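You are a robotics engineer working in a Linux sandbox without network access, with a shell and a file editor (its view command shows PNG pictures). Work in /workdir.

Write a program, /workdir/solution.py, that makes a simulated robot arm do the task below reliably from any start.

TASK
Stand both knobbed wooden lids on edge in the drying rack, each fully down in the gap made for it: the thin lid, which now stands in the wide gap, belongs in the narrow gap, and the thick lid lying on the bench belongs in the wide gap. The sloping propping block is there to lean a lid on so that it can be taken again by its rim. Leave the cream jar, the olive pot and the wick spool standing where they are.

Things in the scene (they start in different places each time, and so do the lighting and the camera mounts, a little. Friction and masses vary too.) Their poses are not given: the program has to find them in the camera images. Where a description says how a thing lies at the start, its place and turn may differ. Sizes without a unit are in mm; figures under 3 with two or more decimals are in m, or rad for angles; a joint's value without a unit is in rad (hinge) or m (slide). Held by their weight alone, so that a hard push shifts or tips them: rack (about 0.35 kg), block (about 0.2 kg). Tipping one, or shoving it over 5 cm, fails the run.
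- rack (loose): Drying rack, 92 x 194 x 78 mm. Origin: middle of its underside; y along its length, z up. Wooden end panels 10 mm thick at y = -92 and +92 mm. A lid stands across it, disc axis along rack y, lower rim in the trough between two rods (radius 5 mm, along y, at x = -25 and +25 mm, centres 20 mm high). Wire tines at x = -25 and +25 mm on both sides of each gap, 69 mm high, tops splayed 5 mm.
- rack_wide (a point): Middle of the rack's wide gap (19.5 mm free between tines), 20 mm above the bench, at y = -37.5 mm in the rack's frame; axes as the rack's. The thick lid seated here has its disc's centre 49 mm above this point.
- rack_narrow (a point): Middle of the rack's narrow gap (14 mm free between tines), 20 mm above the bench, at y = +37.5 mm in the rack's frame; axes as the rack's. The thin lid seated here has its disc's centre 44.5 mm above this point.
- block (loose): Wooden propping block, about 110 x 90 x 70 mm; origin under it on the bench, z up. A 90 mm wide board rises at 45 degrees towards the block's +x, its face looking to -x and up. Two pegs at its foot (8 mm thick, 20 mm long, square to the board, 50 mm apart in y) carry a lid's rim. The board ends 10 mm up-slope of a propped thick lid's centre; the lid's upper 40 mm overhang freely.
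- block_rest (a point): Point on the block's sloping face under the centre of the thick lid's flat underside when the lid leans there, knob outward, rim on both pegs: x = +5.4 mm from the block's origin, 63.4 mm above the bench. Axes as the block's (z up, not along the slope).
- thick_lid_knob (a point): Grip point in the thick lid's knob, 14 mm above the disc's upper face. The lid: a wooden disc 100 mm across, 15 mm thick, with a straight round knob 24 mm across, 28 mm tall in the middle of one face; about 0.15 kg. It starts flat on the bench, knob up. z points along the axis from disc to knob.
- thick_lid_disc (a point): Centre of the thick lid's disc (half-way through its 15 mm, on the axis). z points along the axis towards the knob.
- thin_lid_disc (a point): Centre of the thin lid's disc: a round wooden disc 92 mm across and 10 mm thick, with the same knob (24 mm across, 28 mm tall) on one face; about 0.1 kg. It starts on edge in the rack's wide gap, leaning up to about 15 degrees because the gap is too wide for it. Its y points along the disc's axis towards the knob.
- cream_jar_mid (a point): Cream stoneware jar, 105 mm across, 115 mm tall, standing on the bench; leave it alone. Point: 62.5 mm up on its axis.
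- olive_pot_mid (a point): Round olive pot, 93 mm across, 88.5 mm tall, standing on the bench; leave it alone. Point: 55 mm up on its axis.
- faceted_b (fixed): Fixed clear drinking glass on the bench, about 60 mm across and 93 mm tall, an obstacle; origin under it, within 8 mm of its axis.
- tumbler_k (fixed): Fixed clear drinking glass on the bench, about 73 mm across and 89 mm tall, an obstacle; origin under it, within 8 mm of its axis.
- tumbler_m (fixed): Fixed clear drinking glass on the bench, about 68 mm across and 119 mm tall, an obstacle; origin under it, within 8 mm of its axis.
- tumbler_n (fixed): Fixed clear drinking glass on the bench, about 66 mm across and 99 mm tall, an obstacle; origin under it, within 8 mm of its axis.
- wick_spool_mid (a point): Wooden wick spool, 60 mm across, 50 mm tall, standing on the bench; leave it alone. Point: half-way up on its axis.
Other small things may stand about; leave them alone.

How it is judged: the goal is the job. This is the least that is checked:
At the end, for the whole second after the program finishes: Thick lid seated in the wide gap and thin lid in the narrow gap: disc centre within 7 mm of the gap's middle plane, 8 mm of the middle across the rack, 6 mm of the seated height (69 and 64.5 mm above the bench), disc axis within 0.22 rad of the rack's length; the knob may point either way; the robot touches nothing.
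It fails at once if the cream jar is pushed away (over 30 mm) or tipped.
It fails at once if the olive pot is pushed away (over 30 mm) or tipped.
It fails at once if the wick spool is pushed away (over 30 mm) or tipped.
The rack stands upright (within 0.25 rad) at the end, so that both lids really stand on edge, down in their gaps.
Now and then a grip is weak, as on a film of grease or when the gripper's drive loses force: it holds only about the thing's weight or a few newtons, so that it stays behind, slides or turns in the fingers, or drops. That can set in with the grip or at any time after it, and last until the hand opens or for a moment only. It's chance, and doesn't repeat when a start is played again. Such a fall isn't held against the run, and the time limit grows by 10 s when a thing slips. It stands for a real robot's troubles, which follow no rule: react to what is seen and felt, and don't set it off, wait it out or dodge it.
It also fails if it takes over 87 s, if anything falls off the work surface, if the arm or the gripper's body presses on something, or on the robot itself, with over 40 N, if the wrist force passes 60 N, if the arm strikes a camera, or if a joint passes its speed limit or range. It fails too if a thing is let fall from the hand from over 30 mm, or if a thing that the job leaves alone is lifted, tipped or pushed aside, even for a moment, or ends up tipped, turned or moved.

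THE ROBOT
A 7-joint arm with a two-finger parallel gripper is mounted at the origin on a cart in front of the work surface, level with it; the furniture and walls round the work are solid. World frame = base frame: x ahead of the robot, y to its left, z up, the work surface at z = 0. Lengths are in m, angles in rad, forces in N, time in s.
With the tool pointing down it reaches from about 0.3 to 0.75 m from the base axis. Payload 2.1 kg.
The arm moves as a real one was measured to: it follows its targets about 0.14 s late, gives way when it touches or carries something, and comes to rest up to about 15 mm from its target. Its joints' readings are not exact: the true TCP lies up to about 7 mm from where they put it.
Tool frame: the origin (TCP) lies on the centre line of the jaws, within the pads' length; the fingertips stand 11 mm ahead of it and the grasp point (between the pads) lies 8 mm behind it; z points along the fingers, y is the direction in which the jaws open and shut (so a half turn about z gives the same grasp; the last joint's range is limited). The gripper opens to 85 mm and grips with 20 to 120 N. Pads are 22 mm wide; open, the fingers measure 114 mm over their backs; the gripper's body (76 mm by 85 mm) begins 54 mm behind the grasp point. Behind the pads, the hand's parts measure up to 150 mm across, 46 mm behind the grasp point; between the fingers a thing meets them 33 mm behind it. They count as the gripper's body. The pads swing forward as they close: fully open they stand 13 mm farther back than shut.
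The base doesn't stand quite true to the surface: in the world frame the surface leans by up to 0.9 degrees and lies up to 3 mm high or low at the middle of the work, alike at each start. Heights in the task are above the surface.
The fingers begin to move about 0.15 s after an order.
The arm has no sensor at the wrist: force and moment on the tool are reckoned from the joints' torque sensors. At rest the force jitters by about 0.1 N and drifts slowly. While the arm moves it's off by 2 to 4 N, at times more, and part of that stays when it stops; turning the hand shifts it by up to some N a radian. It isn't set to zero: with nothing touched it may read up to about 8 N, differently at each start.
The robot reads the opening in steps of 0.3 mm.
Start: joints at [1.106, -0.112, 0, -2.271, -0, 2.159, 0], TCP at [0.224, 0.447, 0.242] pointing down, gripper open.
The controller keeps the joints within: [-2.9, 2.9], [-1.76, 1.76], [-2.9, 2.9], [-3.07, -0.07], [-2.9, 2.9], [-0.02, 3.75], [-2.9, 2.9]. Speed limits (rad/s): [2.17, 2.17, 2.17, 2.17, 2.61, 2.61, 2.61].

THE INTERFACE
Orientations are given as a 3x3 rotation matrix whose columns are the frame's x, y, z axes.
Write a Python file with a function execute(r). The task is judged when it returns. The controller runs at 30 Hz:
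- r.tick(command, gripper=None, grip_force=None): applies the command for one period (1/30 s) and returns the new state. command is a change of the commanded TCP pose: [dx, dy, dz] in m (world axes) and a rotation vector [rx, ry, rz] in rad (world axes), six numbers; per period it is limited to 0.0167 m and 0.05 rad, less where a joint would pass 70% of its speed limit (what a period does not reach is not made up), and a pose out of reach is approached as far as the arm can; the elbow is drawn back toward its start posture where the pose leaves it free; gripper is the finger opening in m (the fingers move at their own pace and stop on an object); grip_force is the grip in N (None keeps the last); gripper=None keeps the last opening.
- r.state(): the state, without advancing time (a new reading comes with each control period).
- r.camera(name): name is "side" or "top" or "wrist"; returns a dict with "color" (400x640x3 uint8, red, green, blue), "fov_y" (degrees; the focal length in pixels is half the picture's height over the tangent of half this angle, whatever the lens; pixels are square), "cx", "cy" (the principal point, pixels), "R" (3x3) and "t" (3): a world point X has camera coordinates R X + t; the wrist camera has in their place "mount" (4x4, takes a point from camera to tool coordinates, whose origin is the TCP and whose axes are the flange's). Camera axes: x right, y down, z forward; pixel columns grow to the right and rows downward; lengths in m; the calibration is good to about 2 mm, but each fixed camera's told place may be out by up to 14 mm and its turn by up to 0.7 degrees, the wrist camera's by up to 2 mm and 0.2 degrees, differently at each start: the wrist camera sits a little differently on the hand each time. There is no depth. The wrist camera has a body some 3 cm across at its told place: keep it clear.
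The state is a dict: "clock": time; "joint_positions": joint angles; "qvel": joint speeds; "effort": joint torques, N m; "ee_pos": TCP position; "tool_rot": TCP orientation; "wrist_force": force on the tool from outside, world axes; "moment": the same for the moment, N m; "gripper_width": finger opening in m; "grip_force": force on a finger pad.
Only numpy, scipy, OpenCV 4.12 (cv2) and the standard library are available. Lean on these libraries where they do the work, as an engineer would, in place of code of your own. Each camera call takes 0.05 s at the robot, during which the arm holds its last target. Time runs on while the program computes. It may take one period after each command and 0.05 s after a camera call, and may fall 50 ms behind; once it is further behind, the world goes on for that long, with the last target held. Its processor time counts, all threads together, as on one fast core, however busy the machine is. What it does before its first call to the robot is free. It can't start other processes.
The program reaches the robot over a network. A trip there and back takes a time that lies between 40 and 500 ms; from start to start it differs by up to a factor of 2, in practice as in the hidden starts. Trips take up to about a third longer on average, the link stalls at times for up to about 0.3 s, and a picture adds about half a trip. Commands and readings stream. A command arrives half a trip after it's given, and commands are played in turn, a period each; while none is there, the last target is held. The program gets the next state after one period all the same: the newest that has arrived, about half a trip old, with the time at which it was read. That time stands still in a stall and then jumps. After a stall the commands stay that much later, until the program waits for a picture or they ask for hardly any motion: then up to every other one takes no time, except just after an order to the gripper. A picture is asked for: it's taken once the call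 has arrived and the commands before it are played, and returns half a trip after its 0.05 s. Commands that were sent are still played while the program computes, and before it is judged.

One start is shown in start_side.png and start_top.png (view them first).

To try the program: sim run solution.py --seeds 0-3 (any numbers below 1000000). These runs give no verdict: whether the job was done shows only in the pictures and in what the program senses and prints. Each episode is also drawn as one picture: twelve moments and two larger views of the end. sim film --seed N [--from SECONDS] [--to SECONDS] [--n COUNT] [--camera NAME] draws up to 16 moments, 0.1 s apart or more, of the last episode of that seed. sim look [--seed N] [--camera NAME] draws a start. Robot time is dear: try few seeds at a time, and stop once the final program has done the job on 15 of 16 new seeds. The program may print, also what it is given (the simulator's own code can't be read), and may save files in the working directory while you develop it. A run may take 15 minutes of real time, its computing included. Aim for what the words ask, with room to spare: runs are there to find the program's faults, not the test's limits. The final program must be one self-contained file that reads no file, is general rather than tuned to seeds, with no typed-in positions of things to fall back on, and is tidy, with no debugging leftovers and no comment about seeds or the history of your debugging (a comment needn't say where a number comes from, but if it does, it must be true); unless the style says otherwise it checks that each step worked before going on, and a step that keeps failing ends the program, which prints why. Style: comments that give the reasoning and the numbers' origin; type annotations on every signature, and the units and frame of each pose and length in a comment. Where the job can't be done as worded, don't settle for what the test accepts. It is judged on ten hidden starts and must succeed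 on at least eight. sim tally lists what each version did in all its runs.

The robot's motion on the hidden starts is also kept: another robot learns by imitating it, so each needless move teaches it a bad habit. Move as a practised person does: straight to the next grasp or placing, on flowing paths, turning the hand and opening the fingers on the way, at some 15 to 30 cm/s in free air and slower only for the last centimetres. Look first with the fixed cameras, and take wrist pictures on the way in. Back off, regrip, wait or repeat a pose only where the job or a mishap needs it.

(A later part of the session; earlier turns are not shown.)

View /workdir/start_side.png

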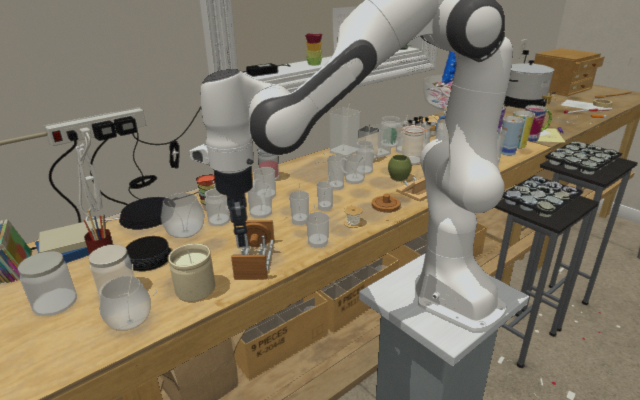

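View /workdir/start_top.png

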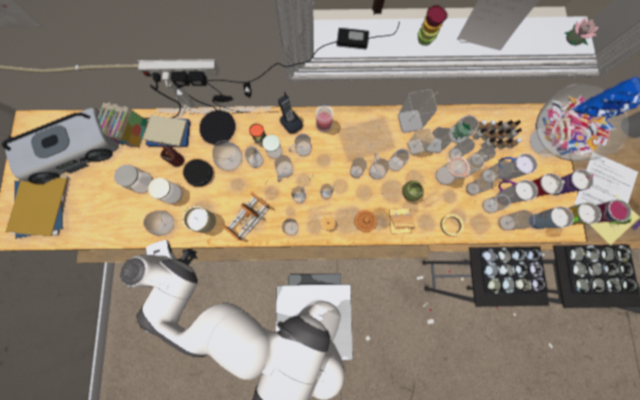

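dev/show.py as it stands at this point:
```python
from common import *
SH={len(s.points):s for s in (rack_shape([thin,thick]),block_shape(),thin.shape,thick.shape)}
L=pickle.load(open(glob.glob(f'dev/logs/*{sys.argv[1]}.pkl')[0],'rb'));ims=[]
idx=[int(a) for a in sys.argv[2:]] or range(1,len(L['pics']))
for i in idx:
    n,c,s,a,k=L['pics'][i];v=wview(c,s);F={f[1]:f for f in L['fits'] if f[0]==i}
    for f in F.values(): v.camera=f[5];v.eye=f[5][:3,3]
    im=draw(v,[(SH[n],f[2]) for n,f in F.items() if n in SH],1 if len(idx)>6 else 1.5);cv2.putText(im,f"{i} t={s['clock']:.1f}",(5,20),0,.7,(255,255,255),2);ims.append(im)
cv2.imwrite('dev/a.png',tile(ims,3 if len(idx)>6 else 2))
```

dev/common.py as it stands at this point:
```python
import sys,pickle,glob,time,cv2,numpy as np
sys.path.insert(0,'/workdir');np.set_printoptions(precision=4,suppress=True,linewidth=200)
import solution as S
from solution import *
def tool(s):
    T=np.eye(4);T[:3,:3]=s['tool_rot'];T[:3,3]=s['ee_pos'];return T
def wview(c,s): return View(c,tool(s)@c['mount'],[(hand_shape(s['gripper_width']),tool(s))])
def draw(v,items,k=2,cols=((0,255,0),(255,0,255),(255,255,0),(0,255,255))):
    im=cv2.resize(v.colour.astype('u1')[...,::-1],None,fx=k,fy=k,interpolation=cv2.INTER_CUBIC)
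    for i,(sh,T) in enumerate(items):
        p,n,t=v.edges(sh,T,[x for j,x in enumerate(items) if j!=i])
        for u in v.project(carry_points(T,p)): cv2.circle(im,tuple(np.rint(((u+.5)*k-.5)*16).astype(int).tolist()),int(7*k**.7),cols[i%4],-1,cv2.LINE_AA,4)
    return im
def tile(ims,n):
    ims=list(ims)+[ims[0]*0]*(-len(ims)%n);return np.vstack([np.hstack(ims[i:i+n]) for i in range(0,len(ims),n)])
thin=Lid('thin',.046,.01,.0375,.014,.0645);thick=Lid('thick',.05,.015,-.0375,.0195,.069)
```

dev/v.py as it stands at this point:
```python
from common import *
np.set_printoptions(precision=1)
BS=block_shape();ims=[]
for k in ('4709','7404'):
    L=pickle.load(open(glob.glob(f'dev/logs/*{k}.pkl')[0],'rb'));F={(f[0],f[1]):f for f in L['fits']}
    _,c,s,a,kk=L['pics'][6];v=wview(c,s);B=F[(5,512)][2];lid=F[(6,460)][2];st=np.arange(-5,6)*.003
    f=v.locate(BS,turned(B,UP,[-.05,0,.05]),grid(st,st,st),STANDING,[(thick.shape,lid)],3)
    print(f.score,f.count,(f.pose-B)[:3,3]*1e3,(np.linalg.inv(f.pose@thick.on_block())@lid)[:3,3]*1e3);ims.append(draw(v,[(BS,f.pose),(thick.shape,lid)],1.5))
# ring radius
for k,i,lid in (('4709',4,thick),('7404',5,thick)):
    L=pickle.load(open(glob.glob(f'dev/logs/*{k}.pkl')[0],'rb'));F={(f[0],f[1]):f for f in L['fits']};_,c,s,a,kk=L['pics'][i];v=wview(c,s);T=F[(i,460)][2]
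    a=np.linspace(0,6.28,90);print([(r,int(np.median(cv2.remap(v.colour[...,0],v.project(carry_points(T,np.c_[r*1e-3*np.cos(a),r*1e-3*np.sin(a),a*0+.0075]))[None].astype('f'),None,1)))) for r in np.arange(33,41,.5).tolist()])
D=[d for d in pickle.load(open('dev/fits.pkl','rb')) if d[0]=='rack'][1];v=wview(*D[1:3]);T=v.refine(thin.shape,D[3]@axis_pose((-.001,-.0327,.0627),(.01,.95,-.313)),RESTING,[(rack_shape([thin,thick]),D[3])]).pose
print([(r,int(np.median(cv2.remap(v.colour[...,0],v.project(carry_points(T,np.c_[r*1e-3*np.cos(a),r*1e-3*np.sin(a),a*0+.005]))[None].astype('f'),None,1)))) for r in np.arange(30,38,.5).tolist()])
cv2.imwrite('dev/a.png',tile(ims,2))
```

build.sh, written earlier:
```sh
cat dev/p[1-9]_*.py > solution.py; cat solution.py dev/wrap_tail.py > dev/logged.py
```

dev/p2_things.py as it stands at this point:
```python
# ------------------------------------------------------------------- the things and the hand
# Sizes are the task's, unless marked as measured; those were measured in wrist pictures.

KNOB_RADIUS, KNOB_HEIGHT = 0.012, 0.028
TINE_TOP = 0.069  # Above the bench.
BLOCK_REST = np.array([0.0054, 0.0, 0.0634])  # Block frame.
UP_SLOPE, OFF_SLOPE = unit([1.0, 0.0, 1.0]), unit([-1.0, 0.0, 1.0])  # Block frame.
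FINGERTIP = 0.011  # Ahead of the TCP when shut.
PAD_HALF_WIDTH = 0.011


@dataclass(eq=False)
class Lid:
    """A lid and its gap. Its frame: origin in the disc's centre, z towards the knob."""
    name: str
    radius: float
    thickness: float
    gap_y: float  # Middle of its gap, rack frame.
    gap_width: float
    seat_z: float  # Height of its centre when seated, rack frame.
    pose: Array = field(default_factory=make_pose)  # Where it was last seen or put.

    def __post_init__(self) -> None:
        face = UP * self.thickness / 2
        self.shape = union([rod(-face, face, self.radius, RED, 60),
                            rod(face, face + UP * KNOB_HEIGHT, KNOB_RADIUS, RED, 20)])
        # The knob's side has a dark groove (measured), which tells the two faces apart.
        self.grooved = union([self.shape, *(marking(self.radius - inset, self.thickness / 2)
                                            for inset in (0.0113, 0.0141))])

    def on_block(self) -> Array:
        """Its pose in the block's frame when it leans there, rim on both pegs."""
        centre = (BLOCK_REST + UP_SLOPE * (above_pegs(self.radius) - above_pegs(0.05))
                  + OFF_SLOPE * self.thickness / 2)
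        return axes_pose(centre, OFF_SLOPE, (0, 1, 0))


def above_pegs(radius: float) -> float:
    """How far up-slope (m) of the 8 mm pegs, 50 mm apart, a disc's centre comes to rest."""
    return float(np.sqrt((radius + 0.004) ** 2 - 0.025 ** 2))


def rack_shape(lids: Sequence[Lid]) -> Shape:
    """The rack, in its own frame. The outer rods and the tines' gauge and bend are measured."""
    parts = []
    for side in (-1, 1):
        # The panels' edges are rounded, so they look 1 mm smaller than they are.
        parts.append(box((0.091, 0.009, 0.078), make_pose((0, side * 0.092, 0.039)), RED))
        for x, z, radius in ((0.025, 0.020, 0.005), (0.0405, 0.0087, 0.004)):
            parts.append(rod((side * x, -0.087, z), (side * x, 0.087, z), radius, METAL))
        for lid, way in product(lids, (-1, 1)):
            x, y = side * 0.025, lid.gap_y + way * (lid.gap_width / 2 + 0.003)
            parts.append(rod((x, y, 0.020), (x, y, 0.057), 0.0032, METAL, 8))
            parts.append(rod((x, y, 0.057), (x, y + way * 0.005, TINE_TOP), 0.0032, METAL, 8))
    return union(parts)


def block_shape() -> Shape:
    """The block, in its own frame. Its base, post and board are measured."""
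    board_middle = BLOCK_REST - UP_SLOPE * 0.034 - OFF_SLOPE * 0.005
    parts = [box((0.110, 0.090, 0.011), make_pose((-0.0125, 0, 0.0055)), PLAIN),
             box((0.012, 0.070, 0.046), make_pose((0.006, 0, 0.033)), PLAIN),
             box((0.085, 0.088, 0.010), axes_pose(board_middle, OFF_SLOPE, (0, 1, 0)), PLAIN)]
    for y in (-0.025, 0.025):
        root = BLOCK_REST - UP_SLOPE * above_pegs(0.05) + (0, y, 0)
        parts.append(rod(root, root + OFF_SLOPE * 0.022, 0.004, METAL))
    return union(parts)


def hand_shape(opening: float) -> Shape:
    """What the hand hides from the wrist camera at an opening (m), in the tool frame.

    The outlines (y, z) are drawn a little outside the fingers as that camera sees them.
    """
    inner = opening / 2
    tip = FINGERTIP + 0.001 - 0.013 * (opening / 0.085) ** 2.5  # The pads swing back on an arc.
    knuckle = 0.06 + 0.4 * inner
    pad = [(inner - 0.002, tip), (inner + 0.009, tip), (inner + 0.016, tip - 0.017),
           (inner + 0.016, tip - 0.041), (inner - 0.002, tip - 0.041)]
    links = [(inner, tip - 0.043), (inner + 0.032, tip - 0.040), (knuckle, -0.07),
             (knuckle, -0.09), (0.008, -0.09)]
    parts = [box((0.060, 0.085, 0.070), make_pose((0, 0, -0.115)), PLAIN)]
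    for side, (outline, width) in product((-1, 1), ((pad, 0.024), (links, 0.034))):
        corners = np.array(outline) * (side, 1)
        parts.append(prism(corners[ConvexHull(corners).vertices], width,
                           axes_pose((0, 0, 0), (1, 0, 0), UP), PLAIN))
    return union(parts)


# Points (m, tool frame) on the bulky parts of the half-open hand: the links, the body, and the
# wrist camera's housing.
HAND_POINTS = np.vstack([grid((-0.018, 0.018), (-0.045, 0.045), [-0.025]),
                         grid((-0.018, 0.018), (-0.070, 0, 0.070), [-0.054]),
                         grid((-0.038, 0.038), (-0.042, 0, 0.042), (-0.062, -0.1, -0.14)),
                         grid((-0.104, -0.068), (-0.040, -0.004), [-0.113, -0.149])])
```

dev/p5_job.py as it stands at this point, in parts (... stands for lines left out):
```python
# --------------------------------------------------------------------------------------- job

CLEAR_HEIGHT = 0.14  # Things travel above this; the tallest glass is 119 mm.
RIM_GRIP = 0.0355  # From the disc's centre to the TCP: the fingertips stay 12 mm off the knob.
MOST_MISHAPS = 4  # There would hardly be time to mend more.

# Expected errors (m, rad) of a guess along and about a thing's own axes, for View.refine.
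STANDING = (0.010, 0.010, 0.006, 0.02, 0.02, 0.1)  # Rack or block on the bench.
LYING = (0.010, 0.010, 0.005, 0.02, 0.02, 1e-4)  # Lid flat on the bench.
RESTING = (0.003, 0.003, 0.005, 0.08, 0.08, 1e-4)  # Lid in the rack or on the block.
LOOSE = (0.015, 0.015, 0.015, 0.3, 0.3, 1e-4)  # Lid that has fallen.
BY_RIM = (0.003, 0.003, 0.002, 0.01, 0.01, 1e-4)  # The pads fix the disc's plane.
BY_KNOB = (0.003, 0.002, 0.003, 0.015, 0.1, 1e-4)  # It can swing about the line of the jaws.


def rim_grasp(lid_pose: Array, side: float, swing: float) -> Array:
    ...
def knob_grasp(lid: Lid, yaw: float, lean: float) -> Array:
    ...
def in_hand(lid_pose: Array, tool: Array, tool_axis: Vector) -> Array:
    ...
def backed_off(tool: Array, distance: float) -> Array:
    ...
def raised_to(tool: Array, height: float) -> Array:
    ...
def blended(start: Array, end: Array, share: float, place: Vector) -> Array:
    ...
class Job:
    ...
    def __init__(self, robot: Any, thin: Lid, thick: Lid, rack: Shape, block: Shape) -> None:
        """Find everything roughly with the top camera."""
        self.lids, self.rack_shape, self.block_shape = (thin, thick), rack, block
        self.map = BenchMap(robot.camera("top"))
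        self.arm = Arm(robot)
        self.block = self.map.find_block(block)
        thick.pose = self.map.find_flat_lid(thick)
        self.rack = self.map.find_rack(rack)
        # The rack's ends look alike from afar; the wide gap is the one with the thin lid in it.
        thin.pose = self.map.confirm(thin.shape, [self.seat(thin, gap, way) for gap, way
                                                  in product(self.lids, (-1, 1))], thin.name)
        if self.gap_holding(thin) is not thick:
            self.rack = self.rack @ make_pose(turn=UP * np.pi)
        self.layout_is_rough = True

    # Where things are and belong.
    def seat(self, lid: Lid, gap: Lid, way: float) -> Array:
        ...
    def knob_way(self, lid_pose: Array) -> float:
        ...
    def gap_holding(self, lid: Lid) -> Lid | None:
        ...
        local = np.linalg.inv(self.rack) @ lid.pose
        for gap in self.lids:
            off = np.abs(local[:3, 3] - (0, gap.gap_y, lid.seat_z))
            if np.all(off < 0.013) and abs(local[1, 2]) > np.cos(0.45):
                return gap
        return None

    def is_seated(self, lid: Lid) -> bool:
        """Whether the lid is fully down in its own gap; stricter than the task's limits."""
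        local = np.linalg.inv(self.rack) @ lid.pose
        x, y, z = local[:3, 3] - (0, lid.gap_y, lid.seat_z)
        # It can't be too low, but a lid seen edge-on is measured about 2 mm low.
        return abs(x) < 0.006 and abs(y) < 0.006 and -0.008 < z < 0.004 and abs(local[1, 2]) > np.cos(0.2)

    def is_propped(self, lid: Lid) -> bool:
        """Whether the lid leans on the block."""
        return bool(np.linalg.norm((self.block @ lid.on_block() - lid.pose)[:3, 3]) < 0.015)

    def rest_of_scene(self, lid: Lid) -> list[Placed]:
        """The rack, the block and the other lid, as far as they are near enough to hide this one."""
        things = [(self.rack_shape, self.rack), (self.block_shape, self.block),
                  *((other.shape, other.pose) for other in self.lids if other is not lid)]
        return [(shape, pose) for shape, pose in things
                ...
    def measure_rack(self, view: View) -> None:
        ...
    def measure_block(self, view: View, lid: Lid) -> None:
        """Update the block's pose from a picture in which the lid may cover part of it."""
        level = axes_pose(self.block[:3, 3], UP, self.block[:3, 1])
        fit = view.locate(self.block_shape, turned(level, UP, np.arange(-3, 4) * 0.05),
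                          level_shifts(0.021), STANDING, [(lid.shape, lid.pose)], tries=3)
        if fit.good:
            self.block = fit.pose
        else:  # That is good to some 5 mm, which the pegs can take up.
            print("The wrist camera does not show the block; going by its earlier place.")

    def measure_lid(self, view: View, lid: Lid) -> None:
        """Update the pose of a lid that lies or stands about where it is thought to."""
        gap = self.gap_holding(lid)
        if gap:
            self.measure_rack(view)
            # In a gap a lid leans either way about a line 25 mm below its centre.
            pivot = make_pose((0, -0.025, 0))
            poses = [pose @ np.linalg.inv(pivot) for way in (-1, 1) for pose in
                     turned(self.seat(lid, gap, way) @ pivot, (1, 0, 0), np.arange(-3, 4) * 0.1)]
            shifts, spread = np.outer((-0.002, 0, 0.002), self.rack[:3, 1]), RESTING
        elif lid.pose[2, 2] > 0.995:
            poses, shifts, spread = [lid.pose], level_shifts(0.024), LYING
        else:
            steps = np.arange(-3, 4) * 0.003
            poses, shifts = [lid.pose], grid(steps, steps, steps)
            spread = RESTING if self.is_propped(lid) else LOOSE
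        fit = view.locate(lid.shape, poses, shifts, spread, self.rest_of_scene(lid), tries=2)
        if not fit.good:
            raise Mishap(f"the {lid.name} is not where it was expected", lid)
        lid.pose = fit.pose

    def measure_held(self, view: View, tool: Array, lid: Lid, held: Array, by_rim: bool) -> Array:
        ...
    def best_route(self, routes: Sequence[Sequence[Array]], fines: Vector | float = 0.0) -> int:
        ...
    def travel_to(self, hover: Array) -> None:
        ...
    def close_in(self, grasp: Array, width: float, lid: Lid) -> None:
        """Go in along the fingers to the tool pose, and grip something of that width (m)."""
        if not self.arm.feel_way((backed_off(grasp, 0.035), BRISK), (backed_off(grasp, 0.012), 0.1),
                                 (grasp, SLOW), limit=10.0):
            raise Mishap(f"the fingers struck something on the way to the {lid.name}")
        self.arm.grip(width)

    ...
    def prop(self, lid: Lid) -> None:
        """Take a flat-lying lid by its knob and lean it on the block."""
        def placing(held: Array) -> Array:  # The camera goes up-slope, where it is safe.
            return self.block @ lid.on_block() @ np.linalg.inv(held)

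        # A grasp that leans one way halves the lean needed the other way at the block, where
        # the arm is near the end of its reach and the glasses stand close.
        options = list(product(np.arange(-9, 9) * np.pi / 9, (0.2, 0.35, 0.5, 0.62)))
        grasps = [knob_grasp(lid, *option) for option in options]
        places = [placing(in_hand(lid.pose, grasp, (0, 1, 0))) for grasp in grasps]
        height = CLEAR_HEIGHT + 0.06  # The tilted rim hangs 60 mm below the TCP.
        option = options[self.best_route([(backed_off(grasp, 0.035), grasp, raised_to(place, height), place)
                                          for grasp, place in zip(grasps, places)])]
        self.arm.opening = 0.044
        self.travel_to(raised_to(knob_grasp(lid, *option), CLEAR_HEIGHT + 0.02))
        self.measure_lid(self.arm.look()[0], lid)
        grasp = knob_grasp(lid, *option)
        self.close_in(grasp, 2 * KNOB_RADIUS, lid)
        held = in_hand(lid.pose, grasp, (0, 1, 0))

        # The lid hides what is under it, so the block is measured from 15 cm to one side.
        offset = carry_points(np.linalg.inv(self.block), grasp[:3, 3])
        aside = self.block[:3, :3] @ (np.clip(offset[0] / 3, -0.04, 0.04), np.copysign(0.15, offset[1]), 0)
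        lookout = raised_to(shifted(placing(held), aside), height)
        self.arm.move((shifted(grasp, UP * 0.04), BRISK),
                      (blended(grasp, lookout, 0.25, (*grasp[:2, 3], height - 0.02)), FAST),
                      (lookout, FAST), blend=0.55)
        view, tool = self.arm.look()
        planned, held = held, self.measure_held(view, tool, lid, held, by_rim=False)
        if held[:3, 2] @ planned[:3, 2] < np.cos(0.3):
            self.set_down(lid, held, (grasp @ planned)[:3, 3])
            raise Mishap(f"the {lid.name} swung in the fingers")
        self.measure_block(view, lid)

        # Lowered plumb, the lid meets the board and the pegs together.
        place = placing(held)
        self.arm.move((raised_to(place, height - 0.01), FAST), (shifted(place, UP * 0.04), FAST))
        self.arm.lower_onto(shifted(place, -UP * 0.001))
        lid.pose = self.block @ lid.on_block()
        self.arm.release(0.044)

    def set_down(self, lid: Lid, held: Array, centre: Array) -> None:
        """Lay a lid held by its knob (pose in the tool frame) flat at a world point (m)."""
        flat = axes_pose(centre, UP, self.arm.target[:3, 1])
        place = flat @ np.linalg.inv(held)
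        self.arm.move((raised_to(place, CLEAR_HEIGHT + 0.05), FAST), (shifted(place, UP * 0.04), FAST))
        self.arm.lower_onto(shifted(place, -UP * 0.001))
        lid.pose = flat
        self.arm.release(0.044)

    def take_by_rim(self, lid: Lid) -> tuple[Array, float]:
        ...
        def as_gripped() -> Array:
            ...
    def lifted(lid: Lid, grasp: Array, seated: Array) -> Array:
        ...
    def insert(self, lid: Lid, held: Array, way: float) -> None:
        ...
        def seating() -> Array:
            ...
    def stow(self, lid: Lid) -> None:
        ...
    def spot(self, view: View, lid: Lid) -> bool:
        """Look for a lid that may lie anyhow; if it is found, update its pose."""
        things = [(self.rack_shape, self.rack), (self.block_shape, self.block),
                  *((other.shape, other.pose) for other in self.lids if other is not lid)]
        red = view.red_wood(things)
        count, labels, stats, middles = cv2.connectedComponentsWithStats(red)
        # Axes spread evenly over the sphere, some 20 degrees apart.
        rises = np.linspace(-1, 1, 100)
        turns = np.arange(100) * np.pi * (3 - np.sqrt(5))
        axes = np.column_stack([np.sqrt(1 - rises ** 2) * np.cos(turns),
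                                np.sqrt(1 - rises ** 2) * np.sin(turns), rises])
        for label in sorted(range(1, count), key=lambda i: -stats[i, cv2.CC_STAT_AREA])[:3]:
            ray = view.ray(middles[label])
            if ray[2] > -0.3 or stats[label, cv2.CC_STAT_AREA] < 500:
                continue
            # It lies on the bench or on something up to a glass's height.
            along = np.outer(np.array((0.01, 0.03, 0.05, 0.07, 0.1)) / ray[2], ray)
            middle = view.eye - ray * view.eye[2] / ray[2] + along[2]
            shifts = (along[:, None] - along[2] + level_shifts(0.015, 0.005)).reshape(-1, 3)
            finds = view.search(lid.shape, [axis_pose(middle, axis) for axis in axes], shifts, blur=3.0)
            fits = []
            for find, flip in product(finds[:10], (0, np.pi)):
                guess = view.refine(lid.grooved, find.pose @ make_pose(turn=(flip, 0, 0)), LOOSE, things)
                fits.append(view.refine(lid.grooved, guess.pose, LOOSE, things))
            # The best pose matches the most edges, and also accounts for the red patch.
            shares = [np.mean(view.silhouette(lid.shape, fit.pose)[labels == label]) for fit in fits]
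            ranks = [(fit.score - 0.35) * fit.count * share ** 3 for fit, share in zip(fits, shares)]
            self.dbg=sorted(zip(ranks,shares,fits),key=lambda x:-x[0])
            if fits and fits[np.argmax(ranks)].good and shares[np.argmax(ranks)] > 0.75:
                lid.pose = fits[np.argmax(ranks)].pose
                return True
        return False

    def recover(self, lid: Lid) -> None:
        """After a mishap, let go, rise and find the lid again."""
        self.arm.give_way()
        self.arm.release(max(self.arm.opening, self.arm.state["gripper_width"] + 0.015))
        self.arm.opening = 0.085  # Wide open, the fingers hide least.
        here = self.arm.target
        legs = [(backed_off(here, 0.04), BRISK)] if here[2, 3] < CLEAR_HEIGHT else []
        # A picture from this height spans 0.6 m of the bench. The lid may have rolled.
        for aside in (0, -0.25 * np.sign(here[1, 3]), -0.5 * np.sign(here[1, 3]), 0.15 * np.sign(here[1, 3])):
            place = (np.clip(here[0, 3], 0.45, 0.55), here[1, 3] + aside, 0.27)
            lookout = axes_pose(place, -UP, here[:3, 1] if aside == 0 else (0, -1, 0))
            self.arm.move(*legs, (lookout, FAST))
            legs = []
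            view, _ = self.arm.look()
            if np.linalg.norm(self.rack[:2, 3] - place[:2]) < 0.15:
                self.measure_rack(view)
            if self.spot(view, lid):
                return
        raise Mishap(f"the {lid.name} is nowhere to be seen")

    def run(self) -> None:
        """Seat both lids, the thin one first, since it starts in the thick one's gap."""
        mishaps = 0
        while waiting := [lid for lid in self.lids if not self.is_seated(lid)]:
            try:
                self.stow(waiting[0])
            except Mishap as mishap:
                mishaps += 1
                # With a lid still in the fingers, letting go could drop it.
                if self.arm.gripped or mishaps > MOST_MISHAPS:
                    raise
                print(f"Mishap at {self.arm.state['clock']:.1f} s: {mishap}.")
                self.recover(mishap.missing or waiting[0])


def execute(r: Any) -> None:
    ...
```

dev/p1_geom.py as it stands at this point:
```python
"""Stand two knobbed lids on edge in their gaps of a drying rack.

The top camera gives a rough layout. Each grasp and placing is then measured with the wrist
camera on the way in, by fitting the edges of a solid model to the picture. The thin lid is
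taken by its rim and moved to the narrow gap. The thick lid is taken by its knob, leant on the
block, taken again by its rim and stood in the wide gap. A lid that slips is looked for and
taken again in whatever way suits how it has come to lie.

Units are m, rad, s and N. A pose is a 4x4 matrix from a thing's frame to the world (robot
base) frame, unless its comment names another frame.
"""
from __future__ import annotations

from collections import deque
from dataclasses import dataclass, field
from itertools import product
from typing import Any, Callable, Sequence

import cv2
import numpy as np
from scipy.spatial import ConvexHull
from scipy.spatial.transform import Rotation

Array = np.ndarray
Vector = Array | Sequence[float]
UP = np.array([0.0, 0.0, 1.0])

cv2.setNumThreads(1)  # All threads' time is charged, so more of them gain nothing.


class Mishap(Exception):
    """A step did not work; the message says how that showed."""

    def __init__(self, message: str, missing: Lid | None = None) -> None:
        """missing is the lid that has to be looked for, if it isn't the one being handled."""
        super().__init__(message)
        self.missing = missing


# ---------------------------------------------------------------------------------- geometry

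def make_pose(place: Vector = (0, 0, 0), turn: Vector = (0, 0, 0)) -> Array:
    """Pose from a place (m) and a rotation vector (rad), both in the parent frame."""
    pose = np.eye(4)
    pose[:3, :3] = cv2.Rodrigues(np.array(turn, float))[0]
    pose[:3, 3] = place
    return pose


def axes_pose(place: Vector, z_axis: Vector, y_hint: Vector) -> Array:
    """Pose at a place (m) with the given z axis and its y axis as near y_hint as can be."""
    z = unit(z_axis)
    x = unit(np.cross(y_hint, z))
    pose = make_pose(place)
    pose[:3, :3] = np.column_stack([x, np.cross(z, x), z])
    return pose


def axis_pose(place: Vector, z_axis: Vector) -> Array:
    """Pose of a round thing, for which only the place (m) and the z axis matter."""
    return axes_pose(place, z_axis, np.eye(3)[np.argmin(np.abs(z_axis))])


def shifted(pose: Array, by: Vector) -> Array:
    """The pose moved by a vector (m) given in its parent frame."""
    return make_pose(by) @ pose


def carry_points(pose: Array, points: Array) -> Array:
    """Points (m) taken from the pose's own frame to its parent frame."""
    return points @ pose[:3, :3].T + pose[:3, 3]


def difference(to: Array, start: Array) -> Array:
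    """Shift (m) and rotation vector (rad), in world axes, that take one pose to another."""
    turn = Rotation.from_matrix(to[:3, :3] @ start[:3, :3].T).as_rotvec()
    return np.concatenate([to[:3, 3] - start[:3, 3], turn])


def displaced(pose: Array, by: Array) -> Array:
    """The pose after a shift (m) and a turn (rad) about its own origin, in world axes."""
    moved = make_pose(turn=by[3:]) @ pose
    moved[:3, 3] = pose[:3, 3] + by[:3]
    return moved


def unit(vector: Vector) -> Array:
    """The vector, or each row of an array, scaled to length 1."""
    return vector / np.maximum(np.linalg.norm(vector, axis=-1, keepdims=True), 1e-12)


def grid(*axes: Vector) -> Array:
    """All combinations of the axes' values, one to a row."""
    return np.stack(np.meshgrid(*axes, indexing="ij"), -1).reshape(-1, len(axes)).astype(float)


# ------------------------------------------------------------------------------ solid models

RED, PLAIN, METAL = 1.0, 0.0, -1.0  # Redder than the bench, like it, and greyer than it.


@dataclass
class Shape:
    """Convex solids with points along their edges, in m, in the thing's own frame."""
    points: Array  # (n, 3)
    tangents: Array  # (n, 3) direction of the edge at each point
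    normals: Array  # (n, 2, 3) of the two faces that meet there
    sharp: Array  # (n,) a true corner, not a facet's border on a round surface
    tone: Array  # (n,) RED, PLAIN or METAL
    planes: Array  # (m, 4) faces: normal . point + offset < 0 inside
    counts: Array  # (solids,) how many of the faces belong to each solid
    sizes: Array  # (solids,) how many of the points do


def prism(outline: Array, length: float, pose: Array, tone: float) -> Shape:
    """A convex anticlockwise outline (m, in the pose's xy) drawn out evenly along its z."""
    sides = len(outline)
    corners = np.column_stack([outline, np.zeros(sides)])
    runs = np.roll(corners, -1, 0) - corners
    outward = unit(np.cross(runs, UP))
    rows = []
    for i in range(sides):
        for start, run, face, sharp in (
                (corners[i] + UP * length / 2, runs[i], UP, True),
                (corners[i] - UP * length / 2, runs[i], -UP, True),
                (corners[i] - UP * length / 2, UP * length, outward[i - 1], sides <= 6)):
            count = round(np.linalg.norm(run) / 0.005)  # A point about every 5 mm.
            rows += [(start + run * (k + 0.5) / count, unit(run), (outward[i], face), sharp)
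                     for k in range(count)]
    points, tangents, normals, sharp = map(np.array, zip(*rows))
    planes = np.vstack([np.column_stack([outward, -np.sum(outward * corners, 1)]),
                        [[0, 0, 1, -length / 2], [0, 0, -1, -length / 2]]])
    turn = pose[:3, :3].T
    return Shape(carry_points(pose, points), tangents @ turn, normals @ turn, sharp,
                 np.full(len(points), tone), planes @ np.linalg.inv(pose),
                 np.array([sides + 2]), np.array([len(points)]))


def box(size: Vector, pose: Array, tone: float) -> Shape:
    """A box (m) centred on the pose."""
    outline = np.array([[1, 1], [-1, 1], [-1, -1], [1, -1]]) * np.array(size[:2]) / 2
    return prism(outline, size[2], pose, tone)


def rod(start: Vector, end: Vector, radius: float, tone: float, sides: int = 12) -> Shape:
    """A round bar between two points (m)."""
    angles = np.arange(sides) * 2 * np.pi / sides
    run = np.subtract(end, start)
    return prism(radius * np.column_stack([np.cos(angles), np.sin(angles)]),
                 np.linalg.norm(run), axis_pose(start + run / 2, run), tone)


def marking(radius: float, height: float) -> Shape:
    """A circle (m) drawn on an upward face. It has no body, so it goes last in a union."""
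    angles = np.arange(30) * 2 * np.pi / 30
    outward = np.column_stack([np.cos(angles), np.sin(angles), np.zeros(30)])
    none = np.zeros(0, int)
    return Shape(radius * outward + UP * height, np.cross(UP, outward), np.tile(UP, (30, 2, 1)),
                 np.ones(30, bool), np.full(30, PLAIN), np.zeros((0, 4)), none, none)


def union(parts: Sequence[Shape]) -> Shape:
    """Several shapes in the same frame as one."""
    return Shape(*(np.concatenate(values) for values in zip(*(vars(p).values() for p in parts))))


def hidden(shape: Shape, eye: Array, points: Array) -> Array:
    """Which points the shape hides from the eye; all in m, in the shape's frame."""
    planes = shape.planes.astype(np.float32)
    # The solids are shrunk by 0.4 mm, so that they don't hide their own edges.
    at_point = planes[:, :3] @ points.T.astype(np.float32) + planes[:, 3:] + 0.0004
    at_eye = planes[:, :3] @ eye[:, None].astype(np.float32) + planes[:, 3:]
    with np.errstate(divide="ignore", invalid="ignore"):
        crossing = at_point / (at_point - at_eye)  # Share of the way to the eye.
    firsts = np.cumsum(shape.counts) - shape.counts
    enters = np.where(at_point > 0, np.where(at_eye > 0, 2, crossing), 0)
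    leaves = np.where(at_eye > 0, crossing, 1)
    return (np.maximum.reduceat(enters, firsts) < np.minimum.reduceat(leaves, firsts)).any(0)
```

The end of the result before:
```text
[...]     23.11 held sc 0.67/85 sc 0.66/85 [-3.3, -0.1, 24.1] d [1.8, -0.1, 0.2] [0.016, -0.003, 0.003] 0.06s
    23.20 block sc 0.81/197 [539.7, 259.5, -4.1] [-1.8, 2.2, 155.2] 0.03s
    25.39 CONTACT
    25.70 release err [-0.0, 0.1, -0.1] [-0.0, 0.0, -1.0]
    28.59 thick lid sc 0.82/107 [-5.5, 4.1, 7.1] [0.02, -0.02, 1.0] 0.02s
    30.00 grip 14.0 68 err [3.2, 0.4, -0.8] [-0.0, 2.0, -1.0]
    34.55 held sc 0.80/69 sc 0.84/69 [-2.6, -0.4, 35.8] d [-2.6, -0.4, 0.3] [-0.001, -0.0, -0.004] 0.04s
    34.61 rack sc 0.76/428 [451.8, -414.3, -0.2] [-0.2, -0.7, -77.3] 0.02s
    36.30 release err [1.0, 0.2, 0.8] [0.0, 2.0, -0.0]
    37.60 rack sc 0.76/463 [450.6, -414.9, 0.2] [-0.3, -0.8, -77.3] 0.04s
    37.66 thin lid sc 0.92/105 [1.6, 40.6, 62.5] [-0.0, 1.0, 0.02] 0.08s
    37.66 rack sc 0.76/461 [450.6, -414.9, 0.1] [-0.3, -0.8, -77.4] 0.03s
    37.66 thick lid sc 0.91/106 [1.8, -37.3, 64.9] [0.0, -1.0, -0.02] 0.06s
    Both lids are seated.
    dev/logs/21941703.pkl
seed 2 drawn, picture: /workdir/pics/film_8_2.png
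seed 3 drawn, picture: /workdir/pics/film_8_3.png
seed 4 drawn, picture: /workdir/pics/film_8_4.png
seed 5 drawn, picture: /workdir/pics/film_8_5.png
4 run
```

```bash
cd /workdir; python3 dev/show.py 8711 5 6 8 9; cp dev/a.png dev/b.png;  python3 dev/show.py 3429 5 6; python3 -c "
import cv2,numpy as np;cv2.imwrite('dev/a.png',np.vstack([cv2.imread('dev/b.png'),cv2.imread('dev/a.png')]))"
```

View /workdir/dev/a.png

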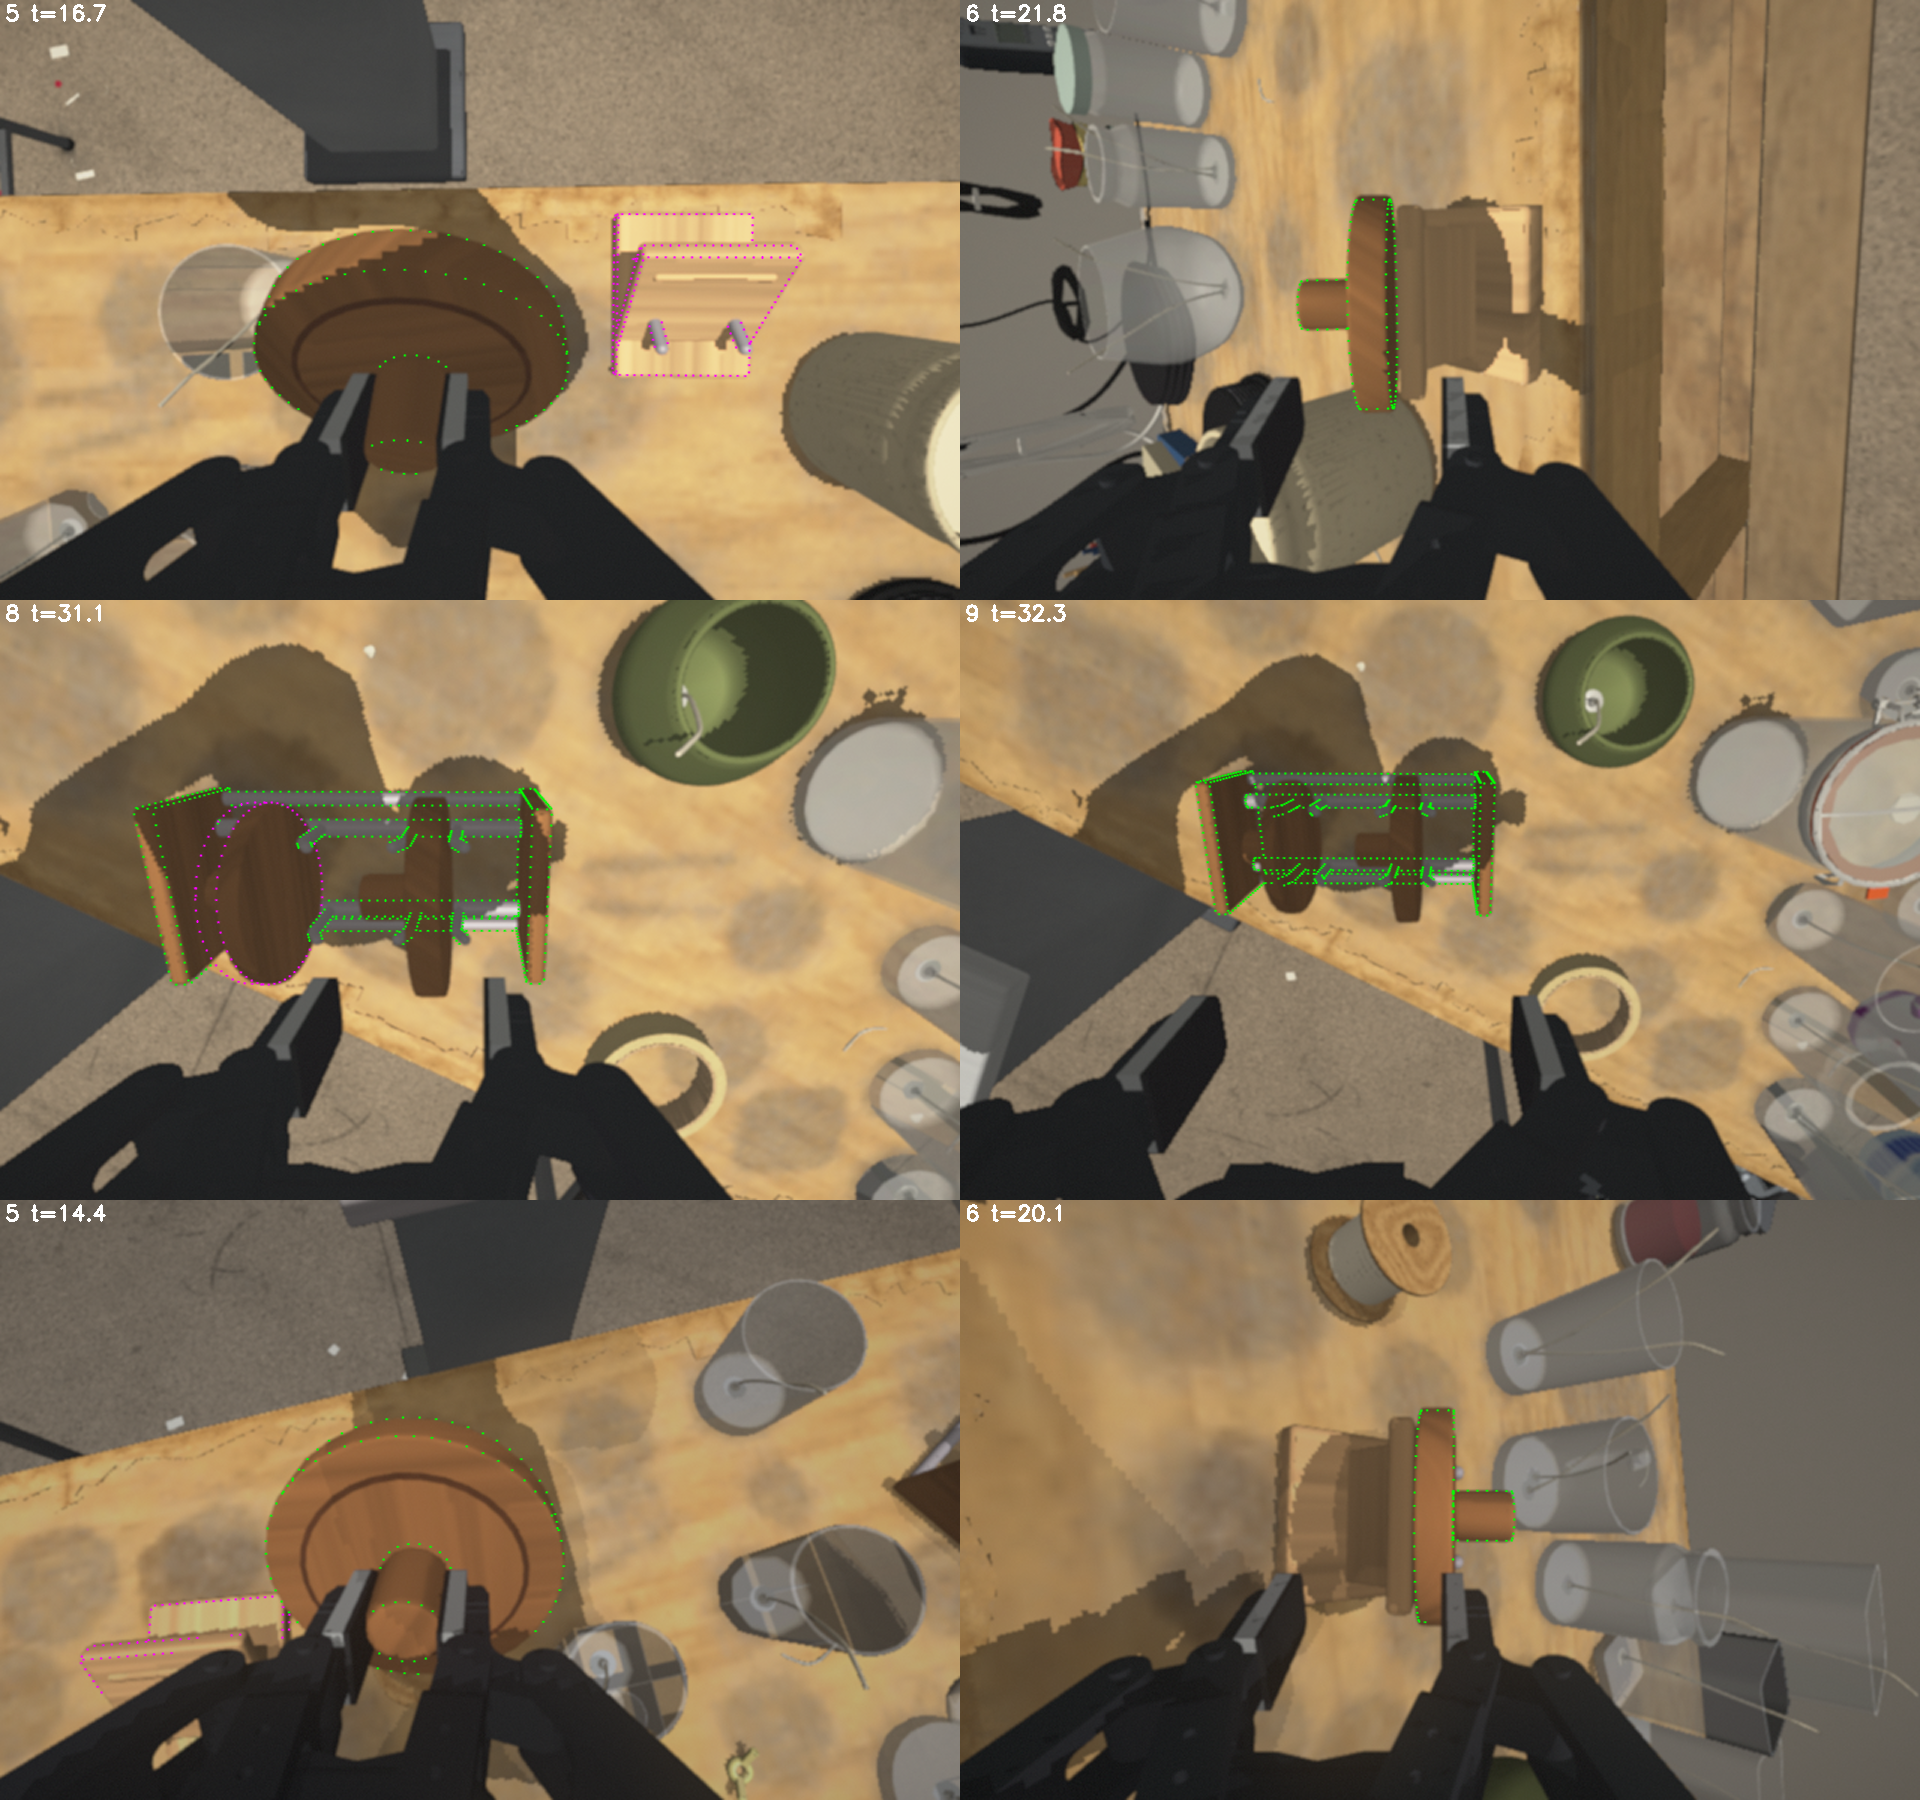

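```bash
cd /workdir; python3 - <<'EOF'
def sub(s,a,b):
    assert s.count(a)==1,(a,s.count(a)); return s.replace(a,b)
s=open('dev/p2_things.py').read()
s=sub(s,'''        self.shape = union([rod(-face, face, self.radius, RED, 60),''','''        # The disc's edges are rounded, so it looks 0.4 mm smaller in radius (measured).
        self.shape = union([rod(-face, face, self.radius - 0.0004, RED, 60),''')
s=sub(s,"(0.110, 0.090, 0.011)","(0.109, 0.089, 0.011)");s=sub(s,"(0.085, 0.088, 0.010)","(0.085, 0.087, 0.010)")
open('dev/p2_things.py','w').write(s)
s=open('dev/p5_job.py').read()
a=s.index("    def is_seated");b=s.index("    def is_propped")
s=s[:a]+'''    def is_seated(self, lid: Lid) -> bool:
        """Whether the lid is fully down in its own gap.

        There the rods and tines hold it to about 4 mm and 0.15 rad. Caught on a tine it would
        be 30 mm higher, and beside the gap at least 16 mm off, so the limits lie in between.
        """
        local = np.linalg.inv(self.rack) @ lid.pose
        off = np.abs(local[:3, 3] - (0, lid.gap_y, lid.seat_z))
        return bool(np.all(off < (0.007, 0.008, 0.006)) and abs(local[1, 2]) > np.cos(0.22))

'''+s[b:]
a=s.index("            pivot = make_pose");b=s.index("        else:\n            steps")
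s=s[:a]+'''            pivot = make_pose((0, -0.025, 0))
            # The tines bear on it at two heights some 32 mm apart.
            leans = np.linspace(-1, 1, 7) * (gap.gap_width - lid.thickness) / 0.032
            poses = [pose @ np.linalg.inv(pivot) for way in (-1, 1) for pose in
                     turned(self.seat(lid, gap, way) @ pivot, (1, 0, 0), leans)]
            shifts, spread = np.outer((-0.001, 0, 0.001), self.rack[:3, 1]), IN_GAP
        elif lid.pose[2, 2] > 0.99 and lid.pose[2, 3] < lid.thickness + 0.005:
            poses = [make_pose((*lid.pose[:2, 3], lid.thickness / 2))]
            shifts, spread = level_shifts(0.024), LYING
'''+s[b:]
s=sub(s,"spread = RESTING if self","spread = PROPPED if self")
s=sub(s,"RESTING = (0.003, 0.003, 0.005, 0.08, 0.08, 1e-4)  # Lid in the rack or on the block.","IN_GAP = (0.002, 0.004, 0.0015, 0.04, 0.03, 1e-4)  # Lid in the rack, y upwards.\nPROPPED = (0.004, 0.004, 0.005, 0.05, 0.05, 1e-4)  # Lid on the block.")
s=sub(s,'''        level = axes_pose(self.block[:3, 3], UP, self.block[:3, 1])''','''        level = axes_pose((*self.block[:2, 3], 0), UP, self.block[:3, 1])''')
s=sub(s,"STANDING = (0.010, 0.010, 0.006,","STANDING = (0.010, 0.010, 0.004,")
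a=s.index("        # The lid hides what");b=s.index("        self.arm.move((shifted(grasp, UP * 0.04)")
s=s[:a]+'''        # The lid hides what is under it, so the block is measured from 15 cm to one side. The
        # hand has by then tilted only so far (0.2 rad) that the camera looks straight down.
        aside = np.copysign(0.15, self.block[:3, 1] @ (grasp - self.block)[:3, 3])
        lookout = self.block @ axes_pose((-0.01, aside, height), (np.sin(0.2), 0, -np.cos(0.2)), (0, 1, 0))
'''+s[b:]
s=sub(s,"        self.arm.lower_onto(shifted(place, -UP * 0.001))\n        lid.pose = self.block","        self.arm.lower_onto(place)\n        lid.pose = self.block")
s=sub(s,"self.arm.lower_onto(shifted(place, -UP * 0.001))","self.arm.lower_onto(place)")
s=sub(s,'''        self.arm.grip(width)
''','''        self.last_grasp = grasp
        self.arm.grip(width)
''')
s=sub(s,'''        self.layout_is_rough = True
''','''        self.layout_is_rough = True
        self.last_grasp = self.arm.target
''')
s=sub(s,'''            if ray[2] > -0.3 or stats[label, cv2.CC_STAT_AREA] < 500:
                continue
''','''            spot = view.eye - ray * view.eye[2] / min(ray[2], -0.01)  # On the bench.
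            if np.linalg.norm(spot) > 0.8 or stats[label, cv2.CC_STAT_AREA] < 400:
                continue
''')
s=sub(s,"middle = view.eye - ray * view.eye[2] / ray[2] + along[2]","middle = spot + along[2]")
s=sub(s,"fits[np.argmax(ranks)].good and shares[np.argmax(ranks)] > 0.75","fits[np.argmax(ranks)].good and max(ranks) > 15")
a=s.index("    def recover(");b=s.index("    def run(")
s=s[:a]+'''    def search_for(self, lid: Lid) -> None:
        """Rise and look for the lid, first where the hand is and then along the bench."""
        self.arm.opening = 0.085  # Wide open, the fingers hide least.
        here = self.arm.target
        legs = [(backed_off(here, 0.04), BRISK)] if here[2, 3] < CLEAR_HEIGHT else []
        # From 0.26 m up, a picture spans 0.7 m along the tool's y but only 0.3 m across it.
        x, y = here[:2, 3]
        lookouts = [axes_pose((x, y, 0.26), -UP, here[:3, 1])]
        lookouts += [axes_pose((0.52, along, 0.3), -UP, (0, -1, 0)) for along in np.copysign(0.25, (y, -y))]
        for lookout in lookouts:
            self.arm.move(*legs, (lookout, FAST))
            legs = []
            view, _ = self.arm.look()
            if np.linalg.norm((self.rack - lookout)[:2, 3]) < 0.15:
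                with suppress(Mishap):  # The lid may be lying on it.
                    self.measure_rack(view)
            if self.spot(view, lid):
                return
        raise Mishap(f"the {lid.name} is nowhere to be seen")

    def recover(self, lid: Lid, mishap: Mishap) -> None:
        """Let go of whatever the fingers have caught, and find the lid again if it has moved."""
        width = self.arm.state["gripper_width"]
        if self.arm.opening < width - 0.002:
            self.arm.release(width + 0.015)
        # A lid lost just above its grasp has most likely stayed behind; the next look tells.
        away = np.abs((self.arm.pose - self.last_grasp)[:3, 3])
        if mishap.missing or np.any(away > (0.015, 0.015, 0.08)):
            self.search_for(mishap.missing or lid)

'''+s[b:]
s=sub(s,"self.recover(mishap.missing or waiting[0])","self.recover(waiting[0], mishap)")
open('dev/p5_job.py','w').write(s)
s=open('dev/p1_geom.py').read()
s=sub(s,"from dataclasses","from contextlib import suppress\nfrom dataclasses")
open('dev/p1_geom.py','w').write(s)
EOF
sh dev/build.sh; cat > dev/v.py <<'EOF'
from common import *
ims=[]
for f in sorted(glob.glob('dev/logs/*.pkl')+glob.glob('dev/old/*.pkl')):
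    L=pickle.load(open(f,'rb'));o=[]
    for (i,n),F in {(F[0],F[1]):F for F in L['fits'] if F[1]==460 and F[3]>.6}.items():
        v=wview(*L['pics'][i][1:3]);m=cv2.erode(v.silhouette(thin.shape,F[2]),np.ones((7,7)))>0;r=cv2.blur(v.redness,(3,3));m&=v.colour[...,0]>35
        w=(v.warmth>.45)&(r<.33)&(v.colour[...,0]>60)
        if m.any() and i in(1,3,4,8):o.append('lid %.2f %.2f bench %.2f %.2f|'%(*np.percentile(r[m],(20,50)),*np.percentile(r[w],(50,95))))
    print(f[-8:],*o)
EOF
python3 dev/v.py
```

```text
3429.pkl lid 0.34 0.35 bench 0.20 0.24| lid 0.32 0.34 bench 0.20 0.30|
1745.pkl lid 0.37 0.37 bench 0.20 0.27| lid 0.33 0.37 bench 0.20 0.25|
1703.pkl lid 0.36 0.39 bench 0.20 0.25| lid 0.29 0.37 bench 0.20 0.25|
8711.pkl lid 0.30 0.34 bench 0.20 0.30|
4709.pkl lid 0.40 0.42 bench 0.22 0.25| lid 0.39 0.42 bench 0.23 0.28|
7404.pkl lid 0.34 0.35 bench 0.20 0.24|
```

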